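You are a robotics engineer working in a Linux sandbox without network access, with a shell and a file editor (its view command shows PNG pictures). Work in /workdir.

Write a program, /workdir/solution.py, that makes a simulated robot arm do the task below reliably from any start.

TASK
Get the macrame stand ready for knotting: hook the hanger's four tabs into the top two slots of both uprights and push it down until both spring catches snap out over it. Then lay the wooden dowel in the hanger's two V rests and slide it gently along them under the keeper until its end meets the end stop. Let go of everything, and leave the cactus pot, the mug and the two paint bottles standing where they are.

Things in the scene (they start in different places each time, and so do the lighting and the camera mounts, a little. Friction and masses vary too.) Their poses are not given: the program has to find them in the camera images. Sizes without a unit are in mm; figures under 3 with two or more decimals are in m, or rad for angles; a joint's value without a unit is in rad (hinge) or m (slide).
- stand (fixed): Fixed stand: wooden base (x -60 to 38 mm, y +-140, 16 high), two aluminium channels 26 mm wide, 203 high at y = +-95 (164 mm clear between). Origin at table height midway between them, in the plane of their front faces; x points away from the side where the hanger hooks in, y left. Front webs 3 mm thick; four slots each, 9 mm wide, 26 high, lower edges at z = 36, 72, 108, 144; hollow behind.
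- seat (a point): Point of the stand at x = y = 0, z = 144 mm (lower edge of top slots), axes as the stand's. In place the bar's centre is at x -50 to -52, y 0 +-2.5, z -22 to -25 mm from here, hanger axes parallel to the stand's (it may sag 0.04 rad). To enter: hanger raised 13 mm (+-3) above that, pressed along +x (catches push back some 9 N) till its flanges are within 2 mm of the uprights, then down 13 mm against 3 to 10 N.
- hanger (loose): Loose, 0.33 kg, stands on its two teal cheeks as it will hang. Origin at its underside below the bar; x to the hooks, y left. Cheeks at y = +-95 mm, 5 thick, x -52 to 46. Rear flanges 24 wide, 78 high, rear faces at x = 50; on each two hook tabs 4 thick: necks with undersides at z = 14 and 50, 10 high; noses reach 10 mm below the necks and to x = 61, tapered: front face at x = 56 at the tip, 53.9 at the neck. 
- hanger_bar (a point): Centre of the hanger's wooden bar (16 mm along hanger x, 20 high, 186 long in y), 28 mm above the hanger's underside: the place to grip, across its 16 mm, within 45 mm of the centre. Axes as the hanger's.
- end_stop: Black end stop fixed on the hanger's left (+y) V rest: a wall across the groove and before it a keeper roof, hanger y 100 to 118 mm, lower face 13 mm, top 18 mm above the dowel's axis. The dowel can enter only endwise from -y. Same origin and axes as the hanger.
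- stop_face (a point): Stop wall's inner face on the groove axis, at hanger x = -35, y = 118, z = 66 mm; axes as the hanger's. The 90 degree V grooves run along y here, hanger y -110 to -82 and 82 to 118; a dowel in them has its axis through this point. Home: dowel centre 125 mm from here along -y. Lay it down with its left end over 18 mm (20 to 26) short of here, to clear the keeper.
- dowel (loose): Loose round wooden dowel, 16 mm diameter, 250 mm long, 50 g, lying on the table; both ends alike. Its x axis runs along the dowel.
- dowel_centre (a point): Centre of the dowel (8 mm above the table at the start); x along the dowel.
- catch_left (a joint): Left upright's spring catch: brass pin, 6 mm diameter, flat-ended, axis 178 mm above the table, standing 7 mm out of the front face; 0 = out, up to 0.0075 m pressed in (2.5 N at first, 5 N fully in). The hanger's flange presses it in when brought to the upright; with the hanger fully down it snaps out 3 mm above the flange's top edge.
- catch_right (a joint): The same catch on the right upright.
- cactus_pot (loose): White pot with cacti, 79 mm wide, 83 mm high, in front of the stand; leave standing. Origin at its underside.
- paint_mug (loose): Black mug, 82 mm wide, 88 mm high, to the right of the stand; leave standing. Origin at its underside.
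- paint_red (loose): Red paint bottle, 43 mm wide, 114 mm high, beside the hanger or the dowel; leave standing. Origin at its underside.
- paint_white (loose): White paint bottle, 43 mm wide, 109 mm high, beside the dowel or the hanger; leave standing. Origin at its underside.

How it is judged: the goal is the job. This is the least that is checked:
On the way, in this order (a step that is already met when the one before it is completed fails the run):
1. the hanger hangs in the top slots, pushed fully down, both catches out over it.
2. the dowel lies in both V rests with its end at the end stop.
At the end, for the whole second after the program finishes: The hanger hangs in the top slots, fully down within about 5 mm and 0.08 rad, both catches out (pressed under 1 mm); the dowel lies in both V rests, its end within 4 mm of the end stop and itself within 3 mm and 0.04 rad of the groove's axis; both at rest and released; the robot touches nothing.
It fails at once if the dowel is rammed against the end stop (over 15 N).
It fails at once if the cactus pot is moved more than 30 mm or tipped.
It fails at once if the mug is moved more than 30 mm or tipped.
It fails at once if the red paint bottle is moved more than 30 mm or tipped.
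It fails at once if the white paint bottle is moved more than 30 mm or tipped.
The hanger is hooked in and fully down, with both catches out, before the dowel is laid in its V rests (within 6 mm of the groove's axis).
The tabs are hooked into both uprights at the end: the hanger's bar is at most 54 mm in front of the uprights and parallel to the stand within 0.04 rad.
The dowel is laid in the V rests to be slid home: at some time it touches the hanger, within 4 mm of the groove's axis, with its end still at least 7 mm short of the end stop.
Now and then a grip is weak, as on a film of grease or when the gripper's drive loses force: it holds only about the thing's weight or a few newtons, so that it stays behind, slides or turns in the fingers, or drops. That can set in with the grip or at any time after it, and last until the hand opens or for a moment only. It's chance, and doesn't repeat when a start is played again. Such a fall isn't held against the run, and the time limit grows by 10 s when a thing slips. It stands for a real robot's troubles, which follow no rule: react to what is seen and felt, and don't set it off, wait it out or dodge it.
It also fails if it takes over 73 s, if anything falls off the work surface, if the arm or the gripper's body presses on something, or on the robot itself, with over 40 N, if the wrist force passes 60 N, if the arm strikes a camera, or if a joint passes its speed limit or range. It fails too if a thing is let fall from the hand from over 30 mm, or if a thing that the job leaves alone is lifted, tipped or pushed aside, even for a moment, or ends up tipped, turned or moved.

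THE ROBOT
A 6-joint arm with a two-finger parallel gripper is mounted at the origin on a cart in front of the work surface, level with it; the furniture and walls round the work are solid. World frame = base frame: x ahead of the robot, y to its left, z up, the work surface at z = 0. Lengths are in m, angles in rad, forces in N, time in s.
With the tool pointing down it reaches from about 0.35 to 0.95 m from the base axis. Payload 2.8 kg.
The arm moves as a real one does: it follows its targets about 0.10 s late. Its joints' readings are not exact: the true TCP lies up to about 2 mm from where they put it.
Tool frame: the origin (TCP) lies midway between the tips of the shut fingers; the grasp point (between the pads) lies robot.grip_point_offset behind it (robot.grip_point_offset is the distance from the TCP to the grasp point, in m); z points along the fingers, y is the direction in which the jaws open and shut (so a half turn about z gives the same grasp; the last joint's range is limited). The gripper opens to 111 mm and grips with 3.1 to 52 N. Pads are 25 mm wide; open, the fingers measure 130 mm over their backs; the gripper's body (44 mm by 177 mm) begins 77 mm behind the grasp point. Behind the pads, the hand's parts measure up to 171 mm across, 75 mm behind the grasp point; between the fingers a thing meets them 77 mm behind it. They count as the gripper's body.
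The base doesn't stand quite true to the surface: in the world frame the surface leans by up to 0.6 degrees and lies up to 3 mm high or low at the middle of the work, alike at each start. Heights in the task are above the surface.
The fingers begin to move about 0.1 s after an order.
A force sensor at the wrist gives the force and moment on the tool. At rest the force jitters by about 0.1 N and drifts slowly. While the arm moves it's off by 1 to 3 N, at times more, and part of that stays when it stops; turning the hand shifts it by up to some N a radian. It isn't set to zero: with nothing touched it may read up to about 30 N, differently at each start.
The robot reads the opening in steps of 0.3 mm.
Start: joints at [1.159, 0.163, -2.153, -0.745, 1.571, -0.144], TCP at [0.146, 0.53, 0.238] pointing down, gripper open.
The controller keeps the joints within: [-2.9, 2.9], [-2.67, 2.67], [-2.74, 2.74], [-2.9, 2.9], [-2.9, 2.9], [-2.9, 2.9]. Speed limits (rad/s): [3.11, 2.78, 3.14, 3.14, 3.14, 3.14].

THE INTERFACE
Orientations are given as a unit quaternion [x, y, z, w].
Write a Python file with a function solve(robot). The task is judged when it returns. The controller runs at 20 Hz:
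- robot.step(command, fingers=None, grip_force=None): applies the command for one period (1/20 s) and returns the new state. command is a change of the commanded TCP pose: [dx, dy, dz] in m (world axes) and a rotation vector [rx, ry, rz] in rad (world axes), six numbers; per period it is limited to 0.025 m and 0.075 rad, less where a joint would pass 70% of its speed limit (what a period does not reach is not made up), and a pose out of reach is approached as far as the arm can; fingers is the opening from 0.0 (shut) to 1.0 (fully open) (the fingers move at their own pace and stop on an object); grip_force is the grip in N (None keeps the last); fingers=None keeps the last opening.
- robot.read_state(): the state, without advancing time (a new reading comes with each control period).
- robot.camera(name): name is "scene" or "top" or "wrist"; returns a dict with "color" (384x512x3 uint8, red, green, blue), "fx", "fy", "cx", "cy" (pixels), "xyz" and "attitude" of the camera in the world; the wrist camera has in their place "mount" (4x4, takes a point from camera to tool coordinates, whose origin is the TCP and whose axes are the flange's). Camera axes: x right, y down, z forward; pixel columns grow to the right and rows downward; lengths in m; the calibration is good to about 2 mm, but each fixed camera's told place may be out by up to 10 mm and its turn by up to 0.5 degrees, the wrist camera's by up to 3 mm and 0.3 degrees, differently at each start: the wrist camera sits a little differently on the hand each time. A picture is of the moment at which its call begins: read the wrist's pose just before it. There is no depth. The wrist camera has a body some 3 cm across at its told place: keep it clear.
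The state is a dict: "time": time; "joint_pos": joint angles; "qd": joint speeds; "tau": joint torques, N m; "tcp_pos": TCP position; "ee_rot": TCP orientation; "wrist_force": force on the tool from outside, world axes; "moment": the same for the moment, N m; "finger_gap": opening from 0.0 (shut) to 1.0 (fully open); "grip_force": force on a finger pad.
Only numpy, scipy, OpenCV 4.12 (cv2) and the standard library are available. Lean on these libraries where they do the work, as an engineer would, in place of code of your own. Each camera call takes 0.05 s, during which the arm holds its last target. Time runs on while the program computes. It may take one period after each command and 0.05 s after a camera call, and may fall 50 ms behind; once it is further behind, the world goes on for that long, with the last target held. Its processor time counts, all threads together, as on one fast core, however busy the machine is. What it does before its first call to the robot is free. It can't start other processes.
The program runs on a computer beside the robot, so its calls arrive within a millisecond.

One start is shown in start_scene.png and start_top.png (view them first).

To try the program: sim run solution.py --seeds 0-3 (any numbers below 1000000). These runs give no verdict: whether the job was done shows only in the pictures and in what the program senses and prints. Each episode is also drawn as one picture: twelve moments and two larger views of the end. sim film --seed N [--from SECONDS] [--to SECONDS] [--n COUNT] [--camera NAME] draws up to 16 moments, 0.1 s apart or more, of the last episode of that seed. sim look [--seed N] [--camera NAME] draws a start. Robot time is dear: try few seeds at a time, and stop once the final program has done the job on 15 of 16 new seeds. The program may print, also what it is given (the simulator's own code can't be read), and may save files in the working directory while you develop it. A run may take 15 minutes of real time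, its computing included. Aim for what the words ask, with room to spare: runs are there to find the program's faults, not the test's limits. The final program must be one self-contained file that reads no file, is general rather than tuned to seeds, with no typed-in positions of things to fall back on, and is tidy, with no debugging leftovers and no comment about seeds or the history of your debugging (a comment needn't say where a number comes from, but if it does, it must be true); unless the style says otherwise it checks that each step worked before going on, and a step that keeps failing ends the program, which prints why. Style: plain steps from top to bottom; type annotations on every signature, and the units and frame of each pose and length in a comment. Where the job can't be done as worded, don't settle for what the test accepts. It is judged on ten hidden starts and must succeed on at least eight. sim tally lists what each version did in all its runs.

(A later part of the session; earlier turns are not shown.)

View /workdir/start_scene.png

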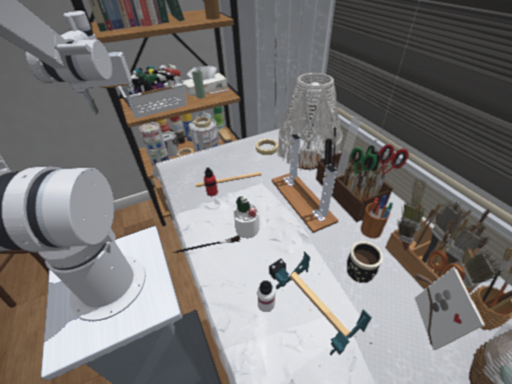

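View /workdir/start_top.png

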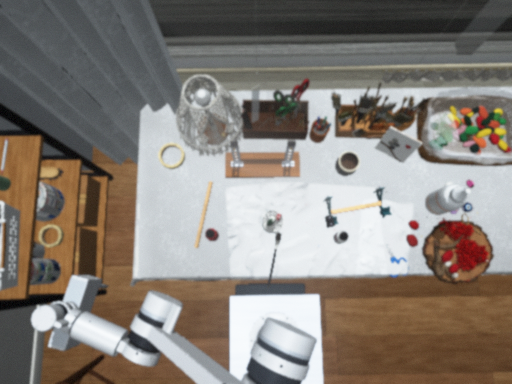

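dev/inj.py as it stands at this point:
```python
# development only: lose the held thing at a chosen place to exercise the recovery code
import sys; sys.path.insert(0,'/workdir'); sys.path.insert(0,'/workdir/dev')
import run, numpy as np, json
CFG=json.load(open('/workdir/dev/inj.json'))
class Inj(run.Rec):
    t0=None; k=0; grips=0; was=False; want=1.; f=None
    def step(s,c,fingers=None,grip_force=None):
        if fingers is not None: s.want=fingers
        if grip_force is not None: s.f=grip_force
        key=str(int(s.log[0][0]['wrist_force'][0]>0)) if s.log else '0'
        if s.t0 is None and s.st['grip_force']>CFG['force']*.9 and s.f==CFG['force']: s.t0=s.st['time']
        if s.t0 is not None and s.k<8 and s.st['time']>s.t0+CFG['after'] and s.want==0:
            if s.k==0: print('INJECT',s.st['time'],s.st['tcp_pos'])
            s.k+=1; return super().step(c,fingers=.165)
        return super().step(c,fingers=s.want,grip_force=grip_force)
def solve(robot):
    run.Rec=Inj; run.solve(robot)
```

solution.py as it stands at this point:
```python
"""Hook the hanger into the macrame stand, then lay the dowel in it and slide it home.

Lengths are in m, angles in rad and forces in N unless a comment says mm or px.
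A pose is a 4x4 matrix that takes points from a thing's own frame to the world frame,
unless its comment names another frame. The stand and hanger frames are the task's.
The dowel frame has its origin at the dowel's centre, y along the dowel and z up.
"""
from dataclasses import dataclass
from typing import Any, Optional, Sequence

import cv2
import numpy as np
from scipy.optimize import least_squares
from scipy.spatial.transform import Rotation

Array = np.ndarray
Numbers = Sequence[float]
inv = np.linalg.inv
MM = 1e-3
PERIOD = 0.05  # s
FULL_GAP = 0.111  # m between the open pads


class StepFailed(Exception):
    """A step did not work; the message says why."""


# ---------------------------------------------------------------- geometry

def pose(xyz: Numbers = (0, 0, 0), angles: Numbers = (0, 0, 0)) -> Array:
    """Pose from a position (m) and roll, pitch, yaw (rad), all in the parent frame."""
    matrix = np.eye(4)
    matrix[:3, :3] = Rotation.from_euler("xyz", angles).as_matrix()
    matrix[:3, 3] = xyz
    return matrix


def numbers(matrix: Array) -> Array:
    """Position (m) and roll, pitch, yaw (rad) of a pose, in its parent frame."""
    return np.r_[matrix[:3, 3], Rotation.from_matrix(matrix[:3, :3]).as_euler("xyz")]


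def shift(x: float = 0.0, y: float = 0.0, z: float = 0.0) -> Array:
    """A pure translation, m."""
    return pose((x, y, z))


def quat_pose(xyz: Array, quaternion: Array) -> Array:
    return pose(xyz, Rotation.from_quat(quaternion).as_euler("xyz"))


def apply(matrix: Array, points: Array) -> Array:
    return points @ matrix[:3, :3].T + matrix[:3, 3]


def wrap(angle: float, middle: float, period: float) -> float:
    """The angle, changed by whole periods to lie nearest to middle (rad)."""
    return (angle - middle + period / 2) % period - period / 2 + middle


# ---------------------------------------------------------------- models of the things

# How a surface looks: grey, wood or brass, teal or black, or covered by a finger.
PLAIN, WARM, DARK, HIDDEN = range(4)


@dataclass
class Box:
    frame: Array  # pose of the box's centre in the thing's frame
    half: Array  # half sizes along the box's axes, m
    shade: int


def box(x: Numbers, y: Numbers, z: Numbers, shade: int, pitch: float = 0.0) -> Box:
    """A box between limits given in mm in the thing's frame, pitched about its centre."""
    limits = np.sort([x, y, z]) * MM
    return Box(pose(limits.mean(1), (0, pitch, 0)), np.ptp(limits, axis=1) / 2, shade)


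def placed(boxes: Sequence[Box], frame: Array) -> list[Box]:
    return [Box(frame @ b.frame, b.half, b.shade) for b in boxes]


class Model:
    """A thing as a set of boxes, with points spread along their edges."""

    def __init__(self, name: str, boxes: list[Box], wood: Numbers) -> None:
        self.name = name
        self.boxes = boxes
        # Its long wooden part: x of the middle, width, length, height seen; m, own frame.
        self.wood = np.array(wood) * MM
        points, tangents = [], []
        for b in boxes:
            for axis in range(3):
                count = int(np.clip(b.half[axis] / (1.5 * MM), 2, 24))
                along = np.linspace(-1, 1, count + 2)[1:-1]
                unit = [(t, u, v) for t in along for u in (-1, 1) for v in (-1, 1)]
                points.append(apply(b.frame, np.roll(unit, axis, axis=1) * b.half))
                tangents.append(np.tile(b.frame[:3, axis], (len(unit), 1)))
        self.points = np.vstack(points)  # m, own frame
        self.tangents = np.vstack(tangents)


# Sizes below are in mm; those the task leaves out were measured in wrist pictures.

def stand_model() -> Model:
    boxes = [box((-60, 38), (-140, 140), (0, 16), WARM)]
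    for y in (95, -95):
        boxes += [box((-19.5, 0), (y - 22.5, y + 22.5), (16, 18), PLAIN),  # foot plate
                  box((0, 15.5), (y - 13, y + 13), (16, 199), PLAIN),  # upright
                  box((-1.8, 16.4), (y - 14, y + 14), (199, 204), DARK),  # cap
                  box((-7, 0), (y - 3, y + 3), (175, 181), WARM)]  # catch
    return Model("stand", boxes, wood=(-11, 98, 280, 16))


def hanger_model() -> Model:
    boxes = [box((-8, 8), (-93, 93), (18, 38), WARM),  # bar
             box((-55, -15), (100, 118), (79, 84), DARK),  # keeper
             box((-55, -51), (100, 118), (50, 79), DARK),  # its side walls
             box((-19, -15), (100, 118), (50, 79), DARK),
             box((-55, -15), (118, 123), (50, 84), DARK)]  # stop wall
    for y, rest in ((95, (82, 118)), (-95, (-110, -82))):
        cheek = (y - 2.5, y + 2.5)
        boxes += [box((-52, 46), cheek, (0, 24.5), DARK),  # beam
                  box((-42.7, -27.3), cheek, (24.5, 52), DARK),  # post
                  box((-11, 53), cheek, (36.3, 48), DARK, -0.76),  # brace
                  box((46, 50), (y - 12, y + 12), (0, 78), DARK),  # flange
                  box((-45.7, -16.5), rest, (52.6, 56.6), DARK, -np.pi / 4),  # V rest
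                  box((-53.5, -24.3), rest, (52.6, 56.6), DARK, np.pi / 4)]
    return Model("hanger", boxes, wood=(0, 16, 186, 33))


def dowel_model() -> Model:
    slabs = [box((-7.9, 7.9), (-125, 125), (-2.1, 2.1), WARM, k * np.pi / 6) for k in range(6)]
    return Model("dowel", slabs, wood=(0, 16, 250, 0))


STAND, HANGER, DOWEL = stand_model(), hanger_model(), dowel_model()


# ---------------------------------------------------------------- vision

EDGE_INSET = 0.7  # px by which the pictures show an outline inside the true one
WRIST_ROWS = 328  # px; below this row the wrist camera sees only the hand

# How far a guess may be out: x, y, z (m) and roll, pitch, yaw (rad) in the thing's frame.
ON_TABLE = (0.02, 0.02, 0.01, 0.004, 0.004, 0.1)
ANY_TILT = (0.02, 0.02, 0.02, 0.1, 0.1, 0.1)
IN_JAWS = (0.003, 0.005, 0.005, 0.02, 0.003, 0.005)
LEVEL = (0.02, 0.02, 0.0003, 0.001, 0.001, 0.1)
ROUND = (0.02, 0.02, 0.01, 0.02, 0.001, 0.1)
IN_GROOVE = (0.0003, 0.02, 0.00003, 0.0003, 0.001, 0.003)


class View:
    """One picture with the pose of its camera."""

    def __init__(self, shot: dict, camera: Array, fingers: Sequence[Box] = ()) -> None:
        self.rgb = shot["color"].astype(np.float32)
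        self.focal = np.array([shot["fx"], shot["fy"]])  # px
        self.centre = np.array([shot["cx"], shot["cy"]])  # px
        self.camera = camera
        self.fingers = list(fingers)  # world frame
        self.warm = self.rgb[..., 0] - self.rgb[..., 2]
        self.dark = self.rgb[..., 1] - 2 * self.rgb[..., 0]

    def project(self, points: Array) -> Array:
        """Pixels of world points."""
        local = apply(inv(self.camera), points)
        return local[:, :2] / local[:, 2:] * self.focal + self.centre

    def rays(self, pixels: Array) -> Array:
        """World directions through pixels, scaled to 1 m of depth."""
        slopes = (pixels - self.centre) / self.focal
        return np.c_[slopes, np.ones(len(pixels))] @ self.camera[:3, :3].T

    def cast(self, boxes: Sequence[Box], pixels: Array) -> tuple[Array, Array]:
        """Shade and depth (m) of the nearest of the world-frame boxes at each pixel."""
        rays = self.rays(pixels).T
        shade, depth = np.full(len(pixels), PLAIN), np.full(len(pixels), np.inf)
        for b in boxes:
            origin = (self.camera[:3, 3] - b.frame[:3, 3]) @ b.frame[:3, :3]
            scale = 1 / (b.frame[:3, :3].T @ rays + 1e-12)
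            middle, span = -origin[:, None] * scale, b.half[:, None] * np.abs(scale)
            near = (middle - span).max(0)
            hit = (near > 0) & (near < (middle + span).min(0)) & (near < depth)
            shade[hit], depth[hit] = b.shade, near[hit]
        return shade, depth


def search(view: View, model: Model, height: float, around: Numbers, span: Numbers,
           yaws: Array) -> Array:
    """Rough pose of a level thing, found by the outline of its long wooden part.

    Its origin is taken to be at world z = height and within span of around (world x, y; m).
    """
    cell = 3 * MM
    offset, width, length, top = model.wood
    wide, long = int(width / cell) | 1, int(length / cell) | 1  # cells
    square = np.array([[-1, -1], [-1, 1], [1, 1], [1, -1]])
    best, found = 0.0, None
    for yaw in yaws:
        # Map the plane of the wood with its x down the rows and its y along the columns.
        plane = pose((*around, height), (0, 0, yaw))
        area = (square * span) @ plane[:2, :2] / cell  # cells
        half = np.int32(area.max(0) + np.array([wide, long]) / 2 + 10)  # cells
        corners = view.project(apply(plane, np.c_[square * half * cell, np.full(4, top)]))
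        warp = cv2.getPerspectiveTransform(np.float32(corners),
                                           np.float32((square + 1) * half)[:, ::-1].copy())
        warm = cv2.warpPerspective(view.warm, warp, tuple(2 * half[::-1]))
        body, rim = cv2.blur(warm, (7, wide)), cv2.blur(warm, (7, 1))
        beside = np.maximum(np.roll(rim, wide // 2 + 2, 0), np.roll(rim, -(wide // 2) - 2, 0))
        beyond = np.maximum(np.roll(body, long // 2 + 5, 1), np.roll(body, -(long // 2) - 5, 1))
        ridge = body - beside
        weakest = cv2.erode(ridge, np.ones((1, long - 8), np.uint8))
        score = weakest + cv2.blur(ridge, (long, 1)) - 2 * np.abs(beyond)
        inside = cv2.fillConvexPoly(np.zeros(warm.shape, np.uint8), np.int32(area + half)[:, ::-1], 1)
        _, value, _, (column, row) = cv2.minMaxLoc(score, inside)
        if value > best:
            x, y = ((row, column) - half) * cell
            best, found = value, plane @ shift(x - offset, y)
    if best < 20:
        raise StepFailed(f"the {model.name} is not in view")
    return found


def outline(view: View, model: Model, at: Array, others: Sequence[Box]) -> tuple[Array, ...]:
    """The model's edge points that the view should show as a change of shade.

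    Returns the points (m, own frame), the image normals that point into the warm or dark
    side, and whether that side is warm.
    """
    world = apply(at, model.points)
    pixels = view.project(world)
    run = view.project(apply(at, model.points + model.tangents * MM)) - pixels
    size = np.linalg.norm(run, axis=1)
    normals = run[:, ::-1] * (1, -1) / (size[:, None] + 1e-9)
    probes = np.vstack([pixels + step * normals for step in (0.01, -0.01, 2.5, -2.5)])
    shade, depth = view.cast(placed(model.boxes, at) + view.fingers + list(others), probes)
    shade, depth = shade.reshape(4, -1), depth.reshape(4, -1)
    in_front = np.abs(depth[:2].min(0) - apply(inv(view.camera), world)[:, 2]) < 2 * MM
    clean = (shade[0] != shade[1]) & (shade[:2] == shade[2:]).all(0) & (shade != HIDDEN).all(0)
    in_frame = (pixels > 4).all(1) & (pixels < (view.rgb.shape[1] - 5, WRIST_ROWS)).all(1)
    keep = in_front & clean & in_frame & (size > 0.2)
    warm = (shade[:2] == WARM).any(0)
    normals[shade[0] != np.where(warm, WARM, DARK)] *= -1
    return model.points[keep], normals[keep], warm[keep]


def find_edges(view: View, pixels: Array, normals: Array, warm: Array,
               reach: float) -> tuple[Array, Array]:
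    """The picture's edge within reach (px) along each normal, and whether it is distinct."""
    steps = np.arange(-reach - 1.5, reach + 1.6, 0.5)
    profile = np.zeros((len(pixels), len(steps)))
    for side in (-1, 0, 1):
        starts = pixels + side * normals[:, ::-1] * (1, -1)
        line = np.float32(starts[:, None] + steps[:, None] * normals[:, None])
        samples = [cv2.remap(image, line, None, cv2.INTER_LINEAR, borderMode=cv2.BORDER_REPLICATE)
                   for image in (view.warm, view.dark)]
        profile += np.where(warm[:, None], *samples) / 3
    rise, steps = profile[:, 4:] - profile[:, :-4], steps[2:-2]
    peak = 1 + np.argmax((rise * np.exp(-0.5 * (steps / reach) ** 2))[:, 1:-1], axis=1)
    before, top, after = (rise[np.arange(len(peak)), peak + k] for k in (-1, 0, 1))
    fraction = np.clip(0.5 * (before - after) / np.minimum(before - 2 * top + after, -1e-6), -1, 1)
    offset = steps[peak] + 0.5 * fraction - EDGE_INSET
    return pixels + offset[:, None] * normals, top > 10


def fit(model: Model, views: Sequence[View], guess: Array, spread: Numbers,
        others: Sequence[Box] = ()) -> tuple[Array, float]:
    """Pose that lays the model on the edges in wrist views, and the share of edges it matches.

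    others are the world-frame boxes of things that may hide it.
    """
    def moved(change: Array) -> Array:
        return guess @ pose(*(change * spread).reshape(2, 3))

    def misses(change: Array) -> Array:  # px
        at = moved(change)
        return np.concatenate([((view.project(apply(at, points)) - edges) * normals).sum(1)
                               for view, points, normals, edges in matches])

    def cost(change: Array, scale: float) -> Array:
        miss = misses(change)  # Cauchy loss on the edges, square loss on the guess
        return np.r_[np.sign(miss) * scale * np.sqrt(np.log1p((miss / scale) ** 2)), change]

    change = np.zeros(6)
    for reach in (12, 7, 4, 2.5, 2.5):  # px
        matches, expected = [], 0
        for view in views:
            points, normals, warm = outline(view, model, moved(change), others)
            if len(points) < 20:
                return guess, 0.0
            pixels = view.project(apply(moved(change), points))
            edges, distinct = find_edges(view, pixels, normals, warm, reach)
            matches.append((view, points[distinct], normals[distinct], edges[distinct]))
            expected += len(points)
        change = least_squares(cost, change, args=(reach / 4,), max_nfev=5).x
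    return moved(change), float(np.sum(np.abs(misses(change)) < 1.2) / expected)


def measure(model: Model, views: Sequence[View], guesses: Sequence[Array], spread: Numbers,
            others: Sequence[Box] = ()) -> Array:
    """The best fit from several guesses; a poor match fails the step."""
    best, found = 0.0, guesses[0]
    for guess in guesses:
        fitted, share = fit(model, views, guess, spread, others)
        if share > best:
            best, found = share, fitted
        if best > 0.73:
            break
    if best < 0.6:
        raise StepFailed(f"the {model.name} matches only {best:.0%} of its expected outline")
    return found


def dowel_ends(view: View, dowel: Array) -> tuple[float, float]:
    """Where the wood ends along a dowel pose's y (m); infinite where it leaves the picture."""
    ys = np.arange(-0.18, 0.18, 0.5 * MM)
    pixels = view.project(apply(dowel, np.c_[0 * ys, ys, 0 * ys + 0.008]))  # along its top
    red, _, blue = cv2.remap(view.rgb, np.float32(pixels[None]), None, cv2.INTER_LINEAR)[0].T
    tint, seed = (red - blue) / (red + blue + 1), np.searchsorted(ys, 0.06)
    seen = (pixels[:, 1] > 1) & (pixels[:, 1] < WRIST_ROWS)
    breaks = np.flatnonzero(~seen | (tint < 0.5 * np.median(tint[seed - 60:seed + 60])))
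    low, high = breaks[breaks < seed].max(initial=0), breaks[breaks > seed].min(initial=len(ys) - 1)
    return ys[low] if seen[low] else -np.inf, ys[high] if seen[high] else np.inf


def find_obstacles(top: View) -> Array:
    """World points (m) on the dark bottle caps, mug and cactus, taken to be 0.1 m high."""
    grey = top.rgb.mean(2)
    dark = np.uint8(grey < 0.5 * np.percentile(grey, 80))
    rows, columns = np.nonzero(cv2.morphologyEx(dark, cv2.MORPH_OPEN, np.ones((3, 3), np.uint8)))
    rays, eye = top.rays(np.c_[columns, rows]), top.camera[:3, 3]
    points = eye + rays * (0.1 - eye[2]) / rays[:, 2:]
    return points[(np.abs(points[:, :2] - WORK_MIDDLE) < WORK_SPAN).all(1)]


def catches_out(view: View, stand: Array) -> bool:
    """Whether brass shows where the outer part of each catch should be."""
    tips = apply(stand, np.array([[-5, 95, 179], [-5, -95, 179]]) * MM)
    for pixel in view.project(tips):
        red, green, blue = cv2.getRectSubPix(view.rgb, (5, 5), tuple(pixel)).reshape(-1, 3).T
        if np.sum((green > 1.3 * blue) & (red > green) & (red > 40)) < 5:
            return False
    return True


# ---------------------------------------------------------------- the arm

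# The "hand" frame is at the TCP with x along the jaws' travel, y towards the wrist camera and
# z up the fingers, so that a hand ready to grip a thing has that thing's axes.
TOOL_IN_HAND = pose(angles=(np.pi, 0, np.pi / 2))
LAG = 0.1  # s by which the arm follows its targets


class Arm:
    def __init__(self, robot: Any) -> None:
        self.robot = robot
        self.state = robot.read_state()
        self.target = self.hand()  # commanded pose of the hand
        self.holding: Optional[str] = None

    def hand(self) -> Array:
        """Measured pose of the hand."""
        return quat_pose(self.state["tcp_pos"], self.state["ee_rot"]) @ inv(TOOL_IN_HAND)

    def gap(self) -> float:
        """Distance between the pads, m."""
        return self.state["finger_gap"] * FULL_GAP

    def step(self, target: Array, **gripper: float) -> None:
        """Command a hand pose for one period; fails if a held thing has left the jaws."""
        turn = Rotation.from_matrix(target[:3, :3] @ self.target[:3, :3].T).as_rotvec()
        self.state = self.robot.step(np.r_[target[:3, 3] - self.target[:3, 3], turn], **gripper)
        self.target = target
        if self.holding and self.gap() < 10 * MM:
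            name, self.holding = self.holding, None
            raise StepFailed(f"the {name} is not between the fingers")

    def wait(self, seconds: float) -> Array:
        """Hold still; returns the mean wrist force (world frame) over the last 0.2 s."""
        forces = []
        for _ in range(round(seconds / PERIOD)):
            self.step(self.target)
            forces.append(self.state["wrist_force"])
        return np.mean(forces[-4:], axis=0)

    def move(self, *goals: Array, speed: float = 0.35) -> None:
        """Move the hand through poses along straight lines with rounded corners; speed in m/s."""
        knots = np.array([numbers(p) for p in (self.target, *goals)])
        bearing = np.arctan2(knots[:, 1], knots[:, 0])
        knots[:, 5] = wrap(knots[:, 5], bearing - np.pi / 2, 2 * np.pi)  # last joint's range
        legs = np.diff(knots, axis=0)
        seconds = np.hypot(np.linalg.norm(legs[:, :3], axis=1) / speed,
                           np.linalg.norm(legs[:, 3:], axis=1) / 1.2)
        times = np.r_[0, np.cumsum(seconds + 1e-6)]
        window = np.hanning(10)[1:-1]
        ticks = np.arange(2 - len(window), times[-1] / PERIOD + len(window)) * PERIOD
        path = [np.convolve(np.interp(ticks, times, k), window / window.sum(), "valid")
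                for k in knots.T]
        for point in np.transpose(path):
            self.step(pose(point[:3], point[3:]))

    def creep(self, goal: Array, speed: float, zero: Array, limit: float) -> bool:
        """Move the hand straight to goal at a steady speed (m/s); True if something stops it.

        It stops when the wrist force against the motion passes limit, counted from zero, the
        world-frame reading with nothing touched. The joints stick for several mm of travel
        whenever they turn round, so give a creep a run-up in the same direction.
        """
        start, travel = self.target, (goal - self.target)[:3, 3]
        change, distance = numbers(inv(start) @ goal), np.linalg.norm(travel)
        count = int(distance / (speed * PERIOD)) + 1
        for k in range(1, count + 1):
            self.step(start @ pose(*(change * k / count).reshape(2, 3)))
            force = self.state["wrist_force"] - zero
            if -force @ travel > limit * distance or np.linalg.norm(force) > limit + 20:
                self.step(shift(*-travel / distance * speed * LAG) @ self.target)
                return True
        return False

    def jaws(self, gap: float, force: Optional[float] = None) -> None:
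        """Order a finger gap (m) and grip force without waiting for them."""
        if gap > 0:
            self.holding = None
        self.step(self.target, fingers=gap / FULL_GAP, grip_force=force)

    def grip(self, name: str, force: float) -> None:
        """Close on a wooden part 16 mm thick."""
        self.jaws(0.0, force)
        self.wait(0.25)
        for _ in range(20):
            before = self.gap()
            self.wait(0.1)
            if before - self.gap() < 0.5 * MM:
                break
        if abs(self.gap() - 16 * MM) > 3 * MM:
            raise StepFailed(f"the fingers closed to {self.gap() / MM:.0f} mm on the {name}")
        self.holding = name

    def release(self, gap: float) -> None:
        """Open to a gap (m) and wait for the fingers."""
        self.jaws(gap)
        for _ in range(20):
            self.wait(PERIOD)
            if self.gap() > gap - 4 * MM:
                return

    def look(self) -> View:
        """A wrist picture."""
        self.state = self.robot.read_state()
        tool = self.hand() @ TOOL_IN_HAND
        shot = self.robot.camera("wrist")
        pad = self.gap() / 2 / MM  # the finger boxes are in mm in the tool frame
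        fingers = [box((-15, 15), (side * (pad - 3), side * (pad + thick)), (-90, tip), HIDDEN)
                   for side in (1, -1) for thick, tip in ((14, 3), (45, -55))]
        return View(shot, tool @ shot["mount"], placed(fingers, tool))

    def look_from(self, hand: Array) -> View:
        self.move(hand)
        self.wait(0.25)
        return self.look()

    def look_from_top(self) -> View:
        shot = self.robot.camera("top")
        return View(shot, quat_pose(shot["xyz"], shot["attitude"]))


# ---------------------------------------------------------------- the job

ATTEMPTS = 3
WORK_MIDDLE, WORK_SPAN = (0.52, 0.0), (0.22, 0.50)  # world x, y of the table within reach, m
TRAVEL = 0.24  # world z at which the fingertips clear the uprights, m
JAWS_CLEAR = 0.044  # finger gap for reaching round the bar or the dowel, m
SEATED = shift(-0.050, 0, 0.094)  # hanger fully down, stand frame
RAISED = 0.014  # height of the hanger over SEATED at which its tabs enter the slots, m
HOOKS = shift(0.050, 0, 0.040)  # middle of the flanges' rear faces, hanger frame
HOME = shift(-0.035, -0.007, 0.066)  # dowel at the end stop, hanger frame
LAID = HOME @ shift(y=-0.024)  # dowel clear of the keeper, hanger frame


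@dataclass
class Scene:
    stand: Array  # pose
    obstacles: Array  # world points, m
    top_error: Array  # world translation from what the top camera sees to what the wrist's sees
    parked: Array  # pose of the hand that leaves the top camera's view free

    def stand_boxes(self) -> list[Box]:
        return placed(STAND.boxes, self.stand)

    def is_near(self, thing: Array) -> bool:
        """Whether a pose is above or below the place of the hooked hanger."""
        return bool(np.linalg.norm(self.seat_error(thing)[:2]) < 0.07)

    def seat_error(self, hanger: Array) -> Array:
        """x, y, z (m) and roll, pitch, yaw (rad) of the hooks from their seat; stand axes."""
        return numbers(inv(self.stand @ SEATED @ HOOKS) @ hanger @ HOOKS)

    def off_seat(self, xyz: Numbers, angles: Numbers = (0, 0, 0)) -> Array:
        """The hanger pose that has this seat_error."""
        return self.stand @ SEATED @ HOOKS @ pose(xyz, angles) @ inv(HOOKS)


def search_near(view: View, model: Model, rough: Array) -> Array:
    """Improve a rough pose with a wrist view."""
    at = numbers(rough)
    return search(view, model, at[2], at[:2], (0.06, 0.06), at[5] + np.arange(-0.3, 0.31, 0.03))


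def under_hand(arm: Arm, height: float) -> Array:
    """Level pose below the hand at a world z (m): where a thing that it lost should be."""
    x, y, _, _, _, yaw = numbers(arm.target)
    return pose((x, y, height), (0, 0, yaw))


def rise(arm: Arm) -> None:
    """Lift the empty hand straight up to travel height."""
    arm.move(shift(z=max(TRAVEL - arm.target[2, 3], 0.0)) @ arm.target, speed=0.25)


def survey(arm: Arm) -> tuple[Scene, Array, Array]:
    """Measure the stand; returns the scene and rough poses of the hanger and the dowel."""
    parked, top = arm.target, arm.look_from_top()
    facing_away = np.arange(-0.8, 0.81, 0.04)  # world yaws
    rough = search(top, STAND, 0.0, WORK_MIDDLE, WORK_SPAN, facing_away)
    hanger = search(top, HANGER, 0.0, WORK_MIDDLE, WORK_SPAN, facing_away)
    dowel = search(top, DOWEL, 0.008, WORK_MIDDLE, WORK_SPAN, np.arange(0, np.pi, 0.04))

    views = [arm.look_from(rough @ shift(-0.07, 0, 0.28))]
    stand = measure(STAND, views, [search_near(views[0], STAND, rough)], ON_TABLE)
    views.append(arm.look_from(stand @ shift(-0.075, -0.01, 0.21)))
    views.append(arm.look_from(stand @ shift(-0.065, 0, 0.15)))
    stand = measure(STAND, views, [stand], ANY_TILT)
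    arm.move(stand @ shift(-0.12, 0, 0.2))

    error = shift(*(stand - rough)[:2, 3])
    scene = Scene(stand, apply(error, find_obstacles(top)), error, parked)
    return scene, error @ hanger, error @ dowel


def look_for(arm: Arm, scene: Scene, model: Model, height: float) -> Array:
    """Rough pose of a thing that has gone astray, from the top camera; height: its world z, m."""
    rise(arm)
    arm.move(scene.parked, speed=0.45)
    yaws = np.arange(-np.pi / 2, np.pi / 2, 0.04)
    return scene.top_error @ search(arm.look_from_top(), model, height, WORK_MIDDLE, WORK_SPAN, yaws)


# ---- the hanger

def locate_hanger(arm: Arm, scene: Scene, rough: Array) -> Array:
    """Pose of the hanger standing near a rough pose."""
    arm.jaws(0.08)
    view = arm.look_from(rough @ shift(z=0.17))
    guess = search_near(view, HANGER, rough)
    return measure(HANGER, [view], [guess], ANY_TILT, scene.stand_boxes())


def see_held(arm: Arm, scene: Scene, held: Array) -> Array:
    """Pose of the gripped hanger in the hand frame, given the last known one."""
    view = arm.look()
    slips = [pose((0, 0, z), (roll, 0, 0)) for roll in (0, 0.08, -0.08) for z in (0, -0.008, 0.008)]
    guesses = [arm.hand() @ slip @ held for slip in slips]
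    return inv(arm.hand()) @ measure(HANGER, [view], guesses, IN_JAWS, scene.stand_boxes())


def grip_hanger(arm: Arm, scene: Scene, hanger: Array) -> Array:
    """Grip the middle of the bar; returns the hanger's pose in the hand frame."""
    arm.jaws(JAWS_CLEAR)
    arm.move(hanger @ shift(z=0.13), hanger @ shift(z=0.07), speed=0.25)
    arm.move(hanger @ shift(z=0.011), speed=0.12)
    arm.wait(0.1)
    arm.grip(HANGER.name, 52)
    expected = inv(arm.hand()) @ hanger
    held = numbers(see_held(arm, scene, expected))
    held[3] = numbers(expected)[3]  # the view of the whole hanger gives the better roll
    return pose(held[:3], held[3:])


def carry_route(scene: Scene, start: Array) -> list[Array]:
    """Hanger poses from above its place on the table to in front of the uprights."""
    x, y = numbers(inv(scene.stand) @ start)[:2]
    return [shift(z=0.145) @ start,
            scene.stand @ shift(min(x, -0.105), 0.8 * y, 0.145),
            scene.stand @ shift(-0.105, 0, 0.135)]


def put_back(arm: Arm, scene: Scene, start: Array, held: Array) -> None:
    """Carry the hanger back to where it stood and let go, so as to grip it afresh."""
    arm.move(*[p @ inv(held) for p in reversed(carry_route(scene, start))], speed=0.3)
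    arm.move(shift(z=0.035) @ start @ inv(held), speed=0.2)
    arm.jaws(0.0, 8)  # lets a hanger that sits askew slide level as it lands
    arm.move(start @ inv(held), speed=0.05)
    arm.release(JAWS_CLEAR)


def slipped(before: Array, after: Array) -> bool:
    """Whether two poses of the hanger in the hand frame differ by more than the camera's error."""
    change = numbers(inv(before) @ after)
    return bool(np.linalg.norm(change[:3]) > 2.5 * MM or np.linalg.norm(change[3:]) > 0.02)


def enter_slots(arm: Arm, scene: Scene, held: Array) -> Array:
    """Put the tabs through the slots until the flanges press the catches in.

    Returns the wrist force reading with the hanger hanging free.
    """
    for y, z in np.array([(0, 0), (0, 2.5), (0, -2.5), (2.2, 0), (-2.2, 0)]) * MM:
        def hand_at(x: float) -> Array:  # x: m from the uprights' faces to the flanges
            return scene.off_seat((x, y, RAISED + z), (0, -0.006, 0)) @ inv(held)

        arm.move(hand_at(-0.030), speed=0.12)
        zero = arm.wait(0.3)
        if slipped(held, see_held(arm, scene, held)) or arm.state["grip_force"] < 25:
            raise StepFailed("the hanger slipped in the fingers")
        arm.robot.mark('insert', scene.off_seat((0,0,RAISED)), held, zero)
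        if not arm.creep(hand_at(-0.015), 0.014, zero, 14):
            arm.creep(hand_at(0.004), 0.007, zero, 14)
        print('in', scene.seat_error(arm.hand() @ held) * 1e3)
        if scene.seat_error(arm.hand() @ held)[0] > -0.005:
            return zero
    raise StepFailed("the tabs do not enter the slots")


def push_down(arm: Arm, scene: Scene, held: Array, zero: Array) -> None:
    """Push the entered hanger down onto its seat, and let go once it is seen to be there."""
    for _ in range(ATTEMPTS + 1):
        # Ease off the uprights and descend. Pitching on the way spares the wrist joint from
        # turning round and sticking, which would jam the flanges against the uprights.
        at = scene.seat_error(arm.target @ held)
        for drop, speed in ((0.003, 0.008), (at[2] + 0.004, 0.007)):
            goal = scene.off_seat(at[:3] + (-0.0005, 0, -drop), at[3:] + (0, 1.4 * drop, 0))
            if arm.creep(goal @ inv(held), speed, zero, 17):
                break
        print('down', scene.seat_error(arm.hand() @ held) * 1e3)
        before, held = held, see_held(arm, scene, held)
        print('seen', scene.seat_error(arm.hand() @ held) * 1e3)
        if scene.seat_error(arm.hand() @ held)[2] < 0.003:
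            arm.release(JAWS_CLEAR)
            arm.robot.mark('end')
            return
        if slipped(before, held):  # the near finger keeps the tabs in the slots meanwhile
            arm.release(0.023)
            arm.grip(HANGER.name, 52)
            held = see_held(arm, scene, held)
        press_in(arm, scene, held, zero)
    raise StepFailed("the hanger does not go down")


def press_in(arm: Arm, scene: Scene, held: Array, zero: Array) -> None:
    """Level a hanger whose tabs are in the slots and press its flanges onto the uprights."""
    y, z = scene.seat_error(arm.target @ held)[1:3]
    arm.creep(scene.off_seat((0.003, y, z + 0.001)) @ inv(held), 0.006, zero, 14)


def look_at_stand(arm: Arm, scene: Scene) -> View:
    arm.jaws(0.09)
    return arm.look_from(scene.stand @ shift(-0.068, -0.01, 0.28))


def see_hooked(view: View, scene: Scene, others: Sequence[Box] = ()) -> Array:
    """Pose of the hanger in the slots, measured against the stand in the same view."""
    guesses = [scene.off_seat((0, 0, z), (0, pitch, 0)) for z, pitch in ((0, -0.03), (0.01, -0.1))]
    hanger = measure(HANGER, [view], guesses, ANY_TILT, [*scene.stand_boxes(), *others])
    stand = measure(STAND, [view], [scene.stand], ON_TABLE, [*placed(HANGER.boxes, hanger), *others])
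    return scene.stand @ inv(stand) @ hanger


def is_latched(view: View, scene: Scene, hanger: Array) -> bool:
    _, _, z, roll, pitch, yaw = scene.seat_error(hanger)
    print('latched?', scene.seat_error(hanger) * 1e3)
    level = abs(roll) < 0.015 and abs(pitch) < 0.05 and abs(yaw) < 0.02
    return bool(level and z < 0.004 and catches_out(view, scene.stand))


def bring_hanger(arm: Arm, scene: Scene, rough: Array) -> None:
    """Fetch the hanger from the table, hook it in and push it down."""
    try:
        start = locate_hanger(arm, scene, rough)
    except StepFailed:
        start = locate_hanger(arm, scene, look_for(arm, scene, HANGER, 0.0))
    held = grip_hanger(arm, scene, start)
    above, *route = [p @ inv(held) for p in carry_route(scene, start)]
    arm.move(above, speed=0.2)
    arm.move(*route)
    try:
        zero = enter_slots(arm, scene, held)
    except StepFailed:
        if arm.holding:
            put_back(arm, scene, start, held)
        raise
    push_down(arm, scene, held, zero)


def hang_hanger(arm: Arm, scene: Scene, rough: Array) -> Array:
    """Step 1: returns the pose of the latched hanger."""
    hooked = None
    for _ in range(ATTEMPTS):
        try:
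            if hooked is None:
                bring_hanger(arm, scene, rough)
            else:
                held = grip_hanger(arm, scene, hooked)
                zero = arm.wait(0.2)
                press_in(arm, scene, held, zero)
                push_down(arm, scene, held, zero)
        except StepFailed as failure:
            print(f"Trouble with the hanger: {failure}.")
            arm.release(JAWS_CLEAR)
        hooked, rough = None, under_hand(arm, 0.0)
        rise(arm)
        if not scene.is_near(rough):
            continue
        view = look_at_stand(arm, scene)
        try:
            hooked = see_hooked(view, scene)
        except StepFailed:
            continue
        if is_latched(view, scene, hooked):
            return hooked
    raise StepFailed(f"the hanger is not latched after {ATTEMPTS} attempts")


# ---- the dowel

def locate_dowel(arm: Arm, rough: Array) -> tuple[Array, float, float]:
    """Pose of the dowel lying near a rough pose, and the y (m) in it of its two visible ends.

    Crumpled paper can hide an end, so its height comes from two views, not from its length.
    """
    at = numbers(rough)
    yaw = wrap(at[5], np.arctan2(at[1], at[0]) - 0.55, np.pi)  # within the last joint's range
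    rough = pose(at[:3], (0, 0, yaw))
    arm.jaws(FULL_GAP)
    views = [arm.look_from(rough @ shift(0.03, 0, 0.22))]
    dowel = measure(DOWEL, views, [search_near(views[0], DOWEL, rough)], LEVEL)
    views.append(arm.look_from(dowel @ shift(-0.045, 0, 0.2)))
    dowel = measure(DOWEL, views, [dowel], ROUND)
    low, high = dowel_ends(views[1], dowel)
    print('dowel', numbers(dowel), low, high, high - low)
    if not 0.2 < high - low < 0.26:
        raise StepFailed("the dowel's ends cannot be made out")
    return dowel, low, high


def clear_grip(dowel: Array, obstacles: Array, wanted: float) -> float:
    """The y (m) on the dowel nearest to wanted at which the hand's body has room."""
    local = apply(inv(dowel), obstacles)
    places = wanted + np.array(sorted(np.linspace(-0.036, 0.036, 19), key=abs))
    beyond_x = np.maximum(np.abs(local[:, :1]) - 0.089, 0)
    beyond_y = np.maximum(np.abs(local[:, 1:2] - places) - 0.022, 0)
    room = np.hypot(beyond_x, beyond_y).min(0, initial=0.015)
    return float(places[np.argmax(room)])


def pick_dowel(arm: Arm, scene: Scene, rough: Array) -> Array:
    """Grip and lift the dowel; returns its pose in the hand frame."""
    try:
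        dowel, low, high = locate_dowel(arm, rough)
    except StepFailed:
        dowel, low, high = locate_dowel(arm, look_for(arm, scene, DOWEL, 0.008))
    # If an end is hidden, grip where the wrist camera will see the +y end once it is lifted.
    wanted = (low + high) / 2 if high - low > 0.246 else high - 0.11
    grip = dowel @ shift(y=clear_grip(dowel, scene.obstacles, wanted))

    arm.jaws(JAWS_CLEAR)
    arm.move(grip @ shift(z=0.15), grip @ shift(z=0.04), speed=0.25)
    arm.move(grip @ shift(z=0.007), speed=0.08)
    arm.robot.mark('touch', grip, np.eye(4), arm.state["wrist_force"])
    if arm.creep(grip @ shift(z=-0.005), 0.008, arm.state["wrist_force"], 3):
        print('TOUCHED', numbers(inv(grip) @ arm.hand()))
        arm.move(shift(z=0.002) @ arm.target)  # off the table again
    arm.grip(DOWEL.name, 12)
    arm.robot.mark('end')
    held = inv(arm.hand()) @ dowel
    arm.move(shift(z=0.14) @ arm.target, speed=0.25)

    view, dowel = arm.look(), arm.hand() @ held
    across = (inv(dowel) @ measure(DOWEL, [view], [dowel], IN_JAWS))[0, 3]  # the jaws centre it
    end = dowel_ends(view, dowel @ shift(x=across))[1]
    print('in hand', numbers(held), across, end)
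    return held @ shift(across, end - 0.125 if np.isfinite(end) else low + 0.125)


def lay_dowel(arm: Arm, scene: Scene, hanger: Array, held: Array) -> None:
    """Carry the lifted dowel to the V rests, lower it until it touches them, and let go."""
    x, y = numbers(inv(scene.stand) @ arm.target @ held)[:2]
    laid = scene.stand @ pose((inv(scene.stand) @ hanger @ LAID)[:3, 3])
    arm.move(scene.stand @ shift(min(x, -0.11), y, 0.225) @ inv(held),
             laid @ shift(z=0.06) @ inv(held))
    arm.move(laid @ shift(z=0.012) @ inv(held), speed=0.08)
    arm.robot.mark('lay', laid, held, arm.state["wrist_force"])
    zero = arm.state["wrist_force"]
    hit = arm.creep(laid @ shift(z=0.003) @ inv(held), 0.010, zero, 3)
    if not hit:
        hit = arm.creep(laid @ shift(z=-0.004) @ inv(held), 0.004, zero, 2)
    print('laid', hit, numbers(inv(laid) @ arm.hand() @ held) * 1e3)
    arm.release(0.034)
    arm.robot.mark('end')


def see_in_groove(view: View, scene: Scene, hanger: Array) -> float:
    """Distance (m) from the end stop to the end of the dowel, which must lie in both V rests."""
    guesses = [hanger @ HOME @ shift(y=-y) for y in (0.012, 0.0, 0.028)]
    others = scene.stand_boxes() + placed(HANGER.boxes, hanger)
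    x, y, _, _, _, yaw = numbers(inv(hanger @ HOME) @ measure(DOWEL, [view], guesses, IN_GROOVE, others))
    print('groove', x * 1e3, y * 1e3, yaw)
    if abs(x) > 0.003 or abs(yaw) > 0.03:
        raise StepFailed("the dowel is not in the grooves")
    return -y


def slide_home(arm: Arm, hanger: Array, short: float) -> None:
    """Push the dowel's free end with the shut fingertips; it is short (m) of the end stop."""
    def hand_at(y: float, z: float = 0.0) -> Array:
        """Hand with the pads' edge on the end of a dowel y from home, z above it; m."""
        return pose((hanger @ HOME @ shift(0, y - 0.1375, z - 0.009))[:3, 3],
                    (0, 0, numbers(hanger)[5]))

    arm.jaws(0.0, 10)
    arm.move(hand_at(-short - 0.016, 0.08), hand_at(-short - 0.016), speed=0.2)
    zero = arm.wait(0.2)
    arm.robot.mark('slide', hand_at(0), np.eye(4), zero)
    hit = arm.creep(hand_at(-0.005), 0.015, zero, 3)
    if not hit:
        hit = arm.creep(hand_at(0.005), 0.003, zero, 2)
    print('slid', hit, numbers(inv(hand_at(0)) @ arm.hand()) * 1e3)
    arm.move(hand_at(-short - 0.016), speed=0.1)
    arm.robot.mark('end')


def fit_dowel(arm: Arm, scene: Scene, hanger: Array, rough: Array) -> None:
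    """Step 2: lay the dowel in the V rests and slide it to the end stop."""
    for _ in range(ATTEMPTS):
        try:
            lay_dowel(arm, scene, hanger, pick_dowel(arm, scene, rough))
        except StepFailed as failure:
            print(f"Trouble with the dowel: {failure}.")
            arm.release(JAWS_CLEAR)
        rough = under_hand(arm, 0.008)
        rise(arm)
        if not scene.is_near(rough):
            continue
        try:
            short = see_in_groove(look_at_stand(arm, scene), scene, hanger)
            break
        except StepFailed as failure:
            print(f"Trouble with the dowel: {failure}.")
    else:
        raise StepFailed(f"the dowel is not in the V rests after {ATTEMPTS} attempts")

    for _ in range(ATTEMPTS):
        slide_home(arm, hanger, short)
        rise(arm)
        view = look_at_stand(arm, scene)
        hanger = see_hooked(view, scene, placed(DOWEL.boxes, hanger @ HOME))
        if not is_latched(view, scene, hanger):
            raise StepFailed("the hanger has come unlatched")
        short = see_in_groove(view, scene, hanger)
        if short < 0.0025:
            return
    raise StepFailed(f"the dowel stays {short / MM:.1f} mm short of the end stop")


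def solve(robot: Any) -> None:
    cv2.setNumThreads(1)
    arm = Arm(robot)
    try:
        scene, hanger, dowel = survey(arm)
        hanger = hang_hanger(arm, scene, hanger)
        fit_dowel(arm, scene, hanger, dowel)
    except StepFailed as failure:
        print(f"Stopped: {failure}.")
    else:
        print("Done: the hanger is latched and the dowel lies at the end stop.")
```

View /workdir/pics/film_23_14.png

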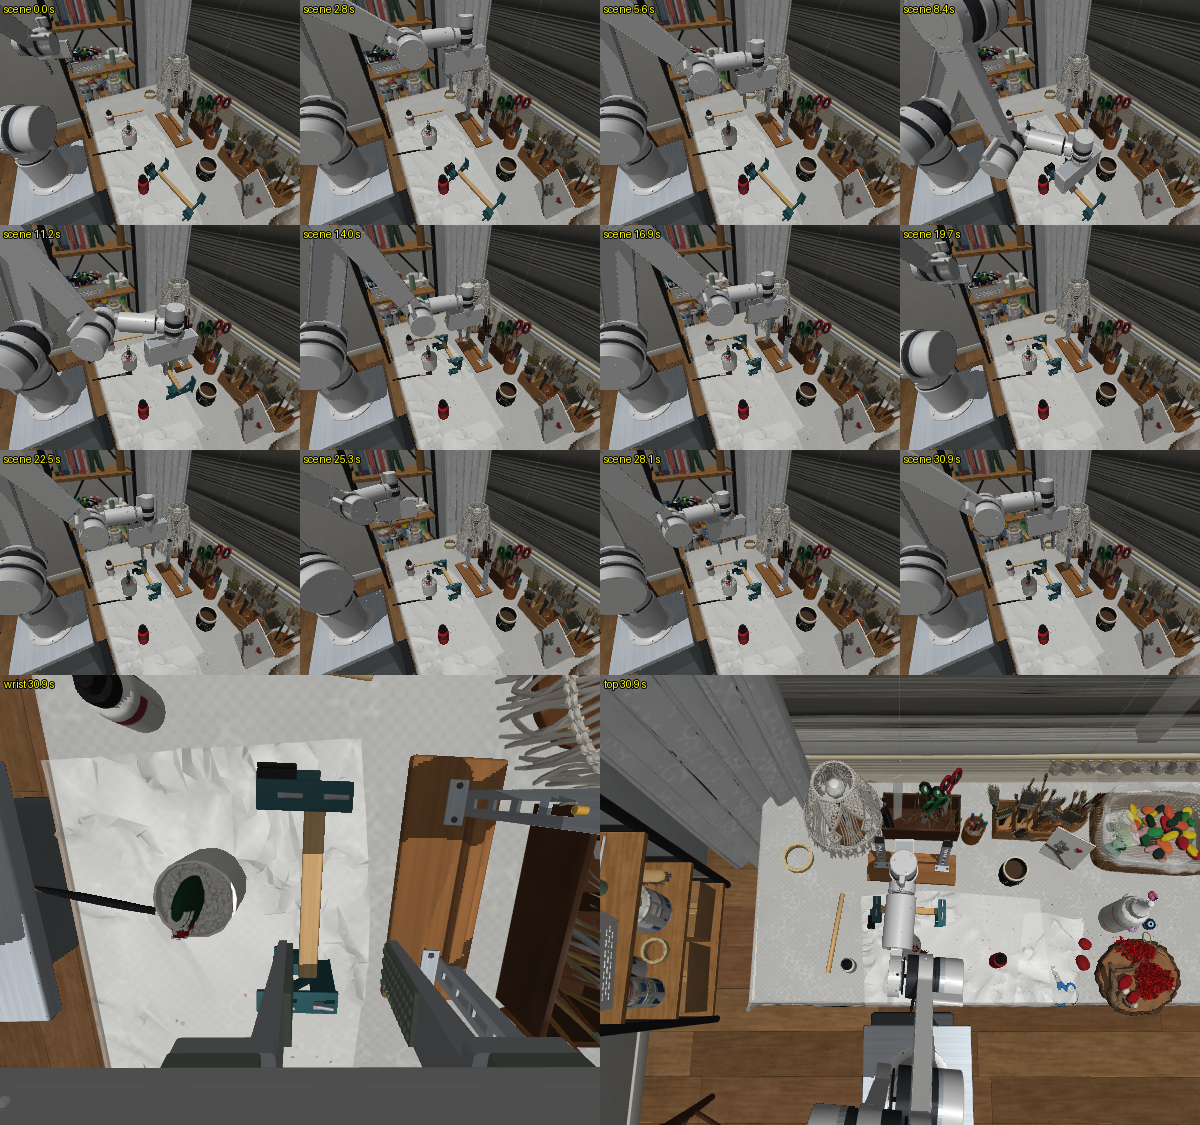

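```bash
cd /workdir; python3 - <<'E'
s=open('solution.py').read()
def rep(a,b):
    global s
    assert s.count(a)==1,(s.count(a),a); s=s.replace(a,b)
rep("for roll in (0, 0.08, -0.08) for z in (0, -0.008, 0.008)]","for roll in (0, 0.08, -0.08)\n             for z in (0, 0.008, -0.008, 0.016)]")
a=s.index("def push_down("); b=s.index("def look_at_stand")
s=s[:a]+'''def press_in(arm: Arm, scene: Scene, held: Array, zero: Array) -> None:
    """Level a hanger whose tabs are in the slots and press its flanges onto the uprights."""
    y, z = scene.seat_error(arm.target @ held)[1:3]
    arm.creep(scene.off_seat((0.004, y, z + 0.001)) @ inv(held), 0.006, zero, 14)


def regrip(arm: Arm, scene: Scene, held: Array) -> Array:
    """Renew the grip while the near finger keeps the tabs in the slots; returns the new held."""
    print("The hanger slipped at the stand; gripping it again.")
    arm.release(0.026)
    arm.grip(HANGER.name, FIRM)
    return see_held(arm, scene, held)


def push_down(arm: Arm, scene: Scene, held: Array, zero: Array) -> None:
    """Push the entered hanger down onto its seat, and let go once it is seen to be there."""
    for _ in range(ATTEMPTS + 1):
        if arm.state["grip_force"] < FIRM / 2:
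            held = regrip(arm, scene, held)
            press_in(arm, scene, held, zero)

        # Ease off the uprights and descend. Pitching on the way spares the wrist joint from
        # turning round and sticking, which would jam the flanges against the uprights.
        at = scene.seat_error(arm.target @ held)
        for drop in (0.003, max(at[2], 0.0) + 0.004):  # m
            goal = scene.off_seat(at[:3] + (-0.0005, 0, -drop), at[3:] + (0, 1.4 * drop, 0))
            if arm.creep(goal @ inv(held), 0.007, zero, 17):
                break
        print('down', scene.seat_error(arm.hand() @ held) * 1e3)

        try:
            before, held = held, see_held(arm, scene, held)
            print('seen', scene.seat_error(arm.hand() @ held) * 1e3)
            if scene.seat_error(arm.hand() @ held)[2] < 0.003:
                arm.release(JAWS_CLEAR)
                arm.robot.mark('end')
                return
            firm = not slipped(before, held)
        except StepFailed:
            firm = False
        if not firm:
            held = regrip(arm, scene, held)
        press_in(arm, scene, held, zero)
    raise StepFailed("the hanger does not go down")


'''+s[b:]
s=s.replace("arm.grip(HANGER.name, 52)","arm.grip(HANGER.name, FIRM)").replace('arm.state["grip_force"] < 25','arm.state["grip_force"] < FIRM / 2')
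rep("SEATED = shift","FIRM = 52.0  # grip on the hanger, N\nSEATED = shift")
open('solution.py','w').write(s)
s=open('dev/inj.py').read()
s=s.replace("        if s.t0 is not None and s.k<8","""        if CFG.get('weak') and s.t0 is not None and s.k<2 and s.st['time']>s.t0+CFG['after']:
            if s.k==0: print('INJECT weak',s.st['time']); s.k=1
            if s.want==0: return super().step(c,fingers=0.,grip_force=CFG['weak'])
            s.k=99
        if s.t0 is not None and s.k<8""").replace("fingers=.165","fingers=CFG.get('open',.165)")
open('dev/inj.py','w').write(s)
E
echo '{"force":52,"after":5.6,"weak":3.5}' > dev/inj.json; sim run dev/inj.py --seeds 14;  echo '{"force":52,"after":7.2,"open":0.15}' > dev/inj.json; sim run dev/inj.py --seeds 15; echo '{"force":12,"after":2.2}' > dev/inj.json; sim run dev/inj.py --seeds 16-17
```

```text
seed 14: stopped at 17.17 s: the force at the wrist passed 60 N (17.17 s, 0.47 s of it while the program computed)
  peaks (forces smoothed over 0.04 s; joint_speed as a share of its limit): {'wrist_N': 67.05, 'joint_speed': 0.37}
  printed:
    /workdir/dev/log_10313_20457.pkl
      [4.8] fit stand shot3 q=0.92 cpu=0.12 [ 0.6449  0.0145  0.0009  0.0097  0.0128 -0.0605]
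    INJECT weak 14.925
    in [ 2.1868  0.8508 13.1107  2.3838 -2.3001  0.1808]
    The hanger slipped at the stand; gripping it again.
seed 14 drawn, picture: /workdir/pics/film_24_14.png
1 run
seed 15: ran (50.84 s, 0.94 s of it while the program computed)
  peaks (forces smoothed over 0.04 s; joint_speed as a share of its limit): {'wrist_N': 33.34, 'joint_speed': 0.36}
  printed:
    /workdir/dev/log_96228_20501.pkl
      [4.8] fit stand shot3 q=0.93 cpu=0.14 [ 0.6165 -0.0196  0.0021  0.0042  0.0109  0.0785]
    in [-1.1434  0.4231 13.7715  2.0497 -3.6076 -0.5701]
    INJECT 16.4917 [ 0.5707 -0.0229  0.1229]
    down [-2.1218  0.651   1.2748  3.9901 15.4952 -0.0756]
      [18.0] fit hanger shot7 q=0.64 cpu=0.08 [ 0.563  -0.0233  0.0981  0.0176  0.0252  0.0759]
      [18.0] fit hanger shot7 q=0.53 cpu=0.08 [ 0.5625 -0.025   0.1139  0.0083  0.0256  0.0643]
      [18.0] fit hanger shot7 q=0.73 cpu=0.07 [ 0.5634 -0.0236  0.0992  0.0065  0.0254  0.0804]
      [18.0] fit hanger shot7 q=0.55 cpu=0.08 [ 0.5623 -0.0251  0.115   0.0055  0.0253  0.0642]
      [18.0] fit hanger shot7 q=0.57 cpu=0.08 [ 0.5626 -0.0231  0.0972  0.026   0.0261  0.0718]
      [18.0] fit hanger shot7 q=0.46 cpu=0.08 [ 0.5627 -0.023   0.0988  0.0346  0.0267  0.0676]
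      [18.0] fit hanger shot7 q=0.55 cpu=0.07 [ 0.5624 -0.023   0.097   0.029   0.0263  0.0703]
      [18.0] fit hanger shot7 q=0.55 cpu=0.06 [ 0.5625 -0.0248  0.1135  0.0123  0.0268  0.0648]
      [18.0] fit hanger shot7 q=0.71 cpu=0.05 [ 0.5634 -0.0238  0.0996  0.0027  0.0251  0.0807]
      [18.0] fit hanger shot7 q=0.70 cpu=0.05 [ 0.5643 -0.0238  0.1019  0.0013  0.0246  0.083 ]
      [18.0] fit hanger shot7 q=0.72 cpu=0.05 [ 0.5634 -0.0237  0.0995  0.0036  0.0252  0.0806]
      [18.0] fit hanger shot7 q=0.55 cpu=0.05 [ 0.5623 -0.0253  0.1152  0.0034  0.0246  0.0645]
    seen [-3.7908  0.5866  1.8153  2.2677 14.4578  1.8195]
    latched? [ -3.1899   0.5737   6.86    -0.1823 -71.5486  -1.7523]
    down [ -2.2412   0.9088   3.4453   0.7578 -40.6044  -0.8336]
    seen [ -3.7031   0.6975   4.2899  -1.2179 -42.354   -3.319 ]
    down [ -3.1617   1.1371   1.8427   0.3885 -35.2968  -3.1776]
    seen [ -3.0245   1.1673   1.9608  -0.0154 -37.1249  -3.1552]
    latched? [ -1.7373   1.1704   2.4739   1.3186 -38.9571  -0.6735]
    dowel [ 0.4194 -0.2822  0.0116  0.003  -0.      0.1259] -0.12499999999999994 0.12500000000000028 0.2500000000000002
    in hand [-0.0002 -0.0006  0.0047 -0.0022  0.0003  0.    ] -0.003263584010760434 inf
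    laid True [ 0.1792  0.5645  0.6305  1.3432 -0.2132  0.3909]
    groove -0.7269406673792167 -22.79630412702137 0.001380413708943757
    slid True [ 0.218  -1.2506  0.7081  1.0437 -0.3523 -0.205 ]
    latched? [ -1.8404   1.2588   3.079   -0.638  -43.4099  -1.0248]
    groove -0.6322412300996394 0.5014956283771743 0.0006733005624850923
    Done: the hanger is latched and the dowel lies at the end stop.
seed 15 drawn, picture: /workdir/pics/film_25_15.png
1 run
seed 16: ran (54.9 s, 0.6 s of it while the program computed)
  peaks (forces smoothed over 0.04 s; joint_speed as a share of its limit): {'wrist_N': 30.77, 'joint_speed': 0.38}
  printed:
    /workdir/dev/log_9096_20626.pkl
      [4.7] fit stand shot3 q=0.92 cpu=0.14 [ 0.6222 -0.0114  0.0022  0.0072  0.0091 -0.0321]
    in [-1.6966  0.3457 13.6278  1.1038 -3.0861 -0.4574]
    down [-1.2987  0.7355 -0.6459  1.5457 16.0573  0.4472]
      [18.2] fit hanger shot7 q=0.72 cpu=0.07 [ 0.5707 -0.0102  0.0977  0.0037  0.023  -0.0337]
      [18.2] fit hanger shot7 q=0.73 cpu=0.07 [ 0.5707 -0.0102  0.0977  0.0036  0.0231 -0.0337]
      [18.2] fit hanger shot7 q=0.73 cpu=0.07 [ 0.5707 -0.0102  0.0976  0.0042  0.0231 -0.0337]
      [18.2] fit hanger shot7 q=0.72 cpu=0.07 [ 0.5711 -0.0105  0.1017 -0.0008  0.0218 -0.032 ]
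      [18.2] fit hanger shot7 q=0.73 cpu=0.06 [ 0.5706 -0.0101  0.0975  0.0061  0.0236 -0.0337]
    seen [-1.8524  0.3512  0.1133 -1.004  14.4435 -1.7583]
    latched? [ -1.3632   0.5956   1.1866  -3.4863 -35.8717  -1.4942]
    dowel [ 0.441  -0.2676  0.0108 -0.0056 -0.     -1.7383] -0.12449999999999994 0.12500000000000028 0.24950000000000022
    in hand [ 0.0005 -0.0002  0.0047 -0.0009  0.0002 -0.    ] -0.001713368877626742 inf
    INJECT 29.8917 [ 0.4423 -0.2664  0.189 ]
    Trouble with the dowel: the dowel is not between the fingers.
    dowel [ 0.4418 -0.2639  0.0106  0.0034 -0.     -0.3678] -0.12449999999999994 0.12500000000000028 0.24950000000000022
    in hand [ 0.0001 -0.0007  0.0047 -0.0017 -0.0003  0.0004] -0.0011393701390286504 inf
    laid True [ 0.1227  0.4532  0.1789  1.5873 -0.3965  0.0134]
    groove -0.5754603019288984 -23.636198721286373 0.0016820800995803373
    slid True [ 0.1932  0.4756  0.6834  1.41   -0.435  -0.2234]
    latched? [ -1.3966   0.753    1.5713  -4.9418 -42.2153  -1.3073]
    groove -0.43817905458587436 0.40017046060856737 0.0010525780824476051
    Done: the hanger is latched and the dowel lies at the end stop.
seed 17: ran (57.39 s, 0.64 s of it while the program computed)
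  peaks (forces smoothed over 0.04 s; joint_speed as a share of its limit): {'wrist_N': 32.16, 'joint_speed': 0.43}
  printed:
    /workdir/dev/log_21039_20625.pkl
      [4.6] fit stand shot3 q=0.90 cpu=0.14 [ 0.6253 -0.0095  0.0024  0.007   0.0102 -0.1591]
    in [-1.7909  1.148  13.6281  1.7018 -3.2019  0.3686]
    down [-1.413   1.1176 -0.5701  1.4172 16.6855  1.5   ]
    seen [-2.0249  0.673   0.1266 -0.0306 14.0677 -1.4376]
    latched? [ -1.4952   1.1199   1.3701  -2.9516 -32.5111  -0.5709]
    dowel [ 0.4526  0.2746  0.0142 -0.006  -0.     -1.4434] -0.12399999999999994 0.12500000000000028 0.24900000000000022
    in hand [ 0.0003 -0.0006  0.0047 -0.001   0.0003 -0.0003] -0.0014858526033517394 inf
    INJECT 29.5833 [0.4539 0.2753 0.2046]
    Trouble with the dowel: the dowel is not between the fingers.
    dowel [ 0.4543  0.2743  0.014   0.0069 -0.     -0.1485] -0.12499999999999994 0.12500000000000028 0.2500000000000002
    in hand [-0.     -0.0003  0.0047 -0.0013 -0.0003 -0.0001] -0.0012107757082763237 inf
    laid True [ 0.0626  0.3215  0.2555  1.4979 -0.321   0.1588]
    groove -0.5170210342886339 -23.670606778446032 0.001158440759185886
    slid True [ 0.2003 -3.0757  0.6506  0.805  -0.5469 -0.2165]
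    latched? [ -1.6285   1.1999   1.9145  -2.4521 -34.7363  -0.5664]
    groove -0.3536942827077061 1.0860465246295692 0.0005012417962328057
    Done: the hanger is latched and the dowel lies at the end stop.
seed 16 drawn, picture: /workdir/pics/film_27_16.png
seed 17 drawn, picture: /workdir/pics/film_27_17.png
2 run
```

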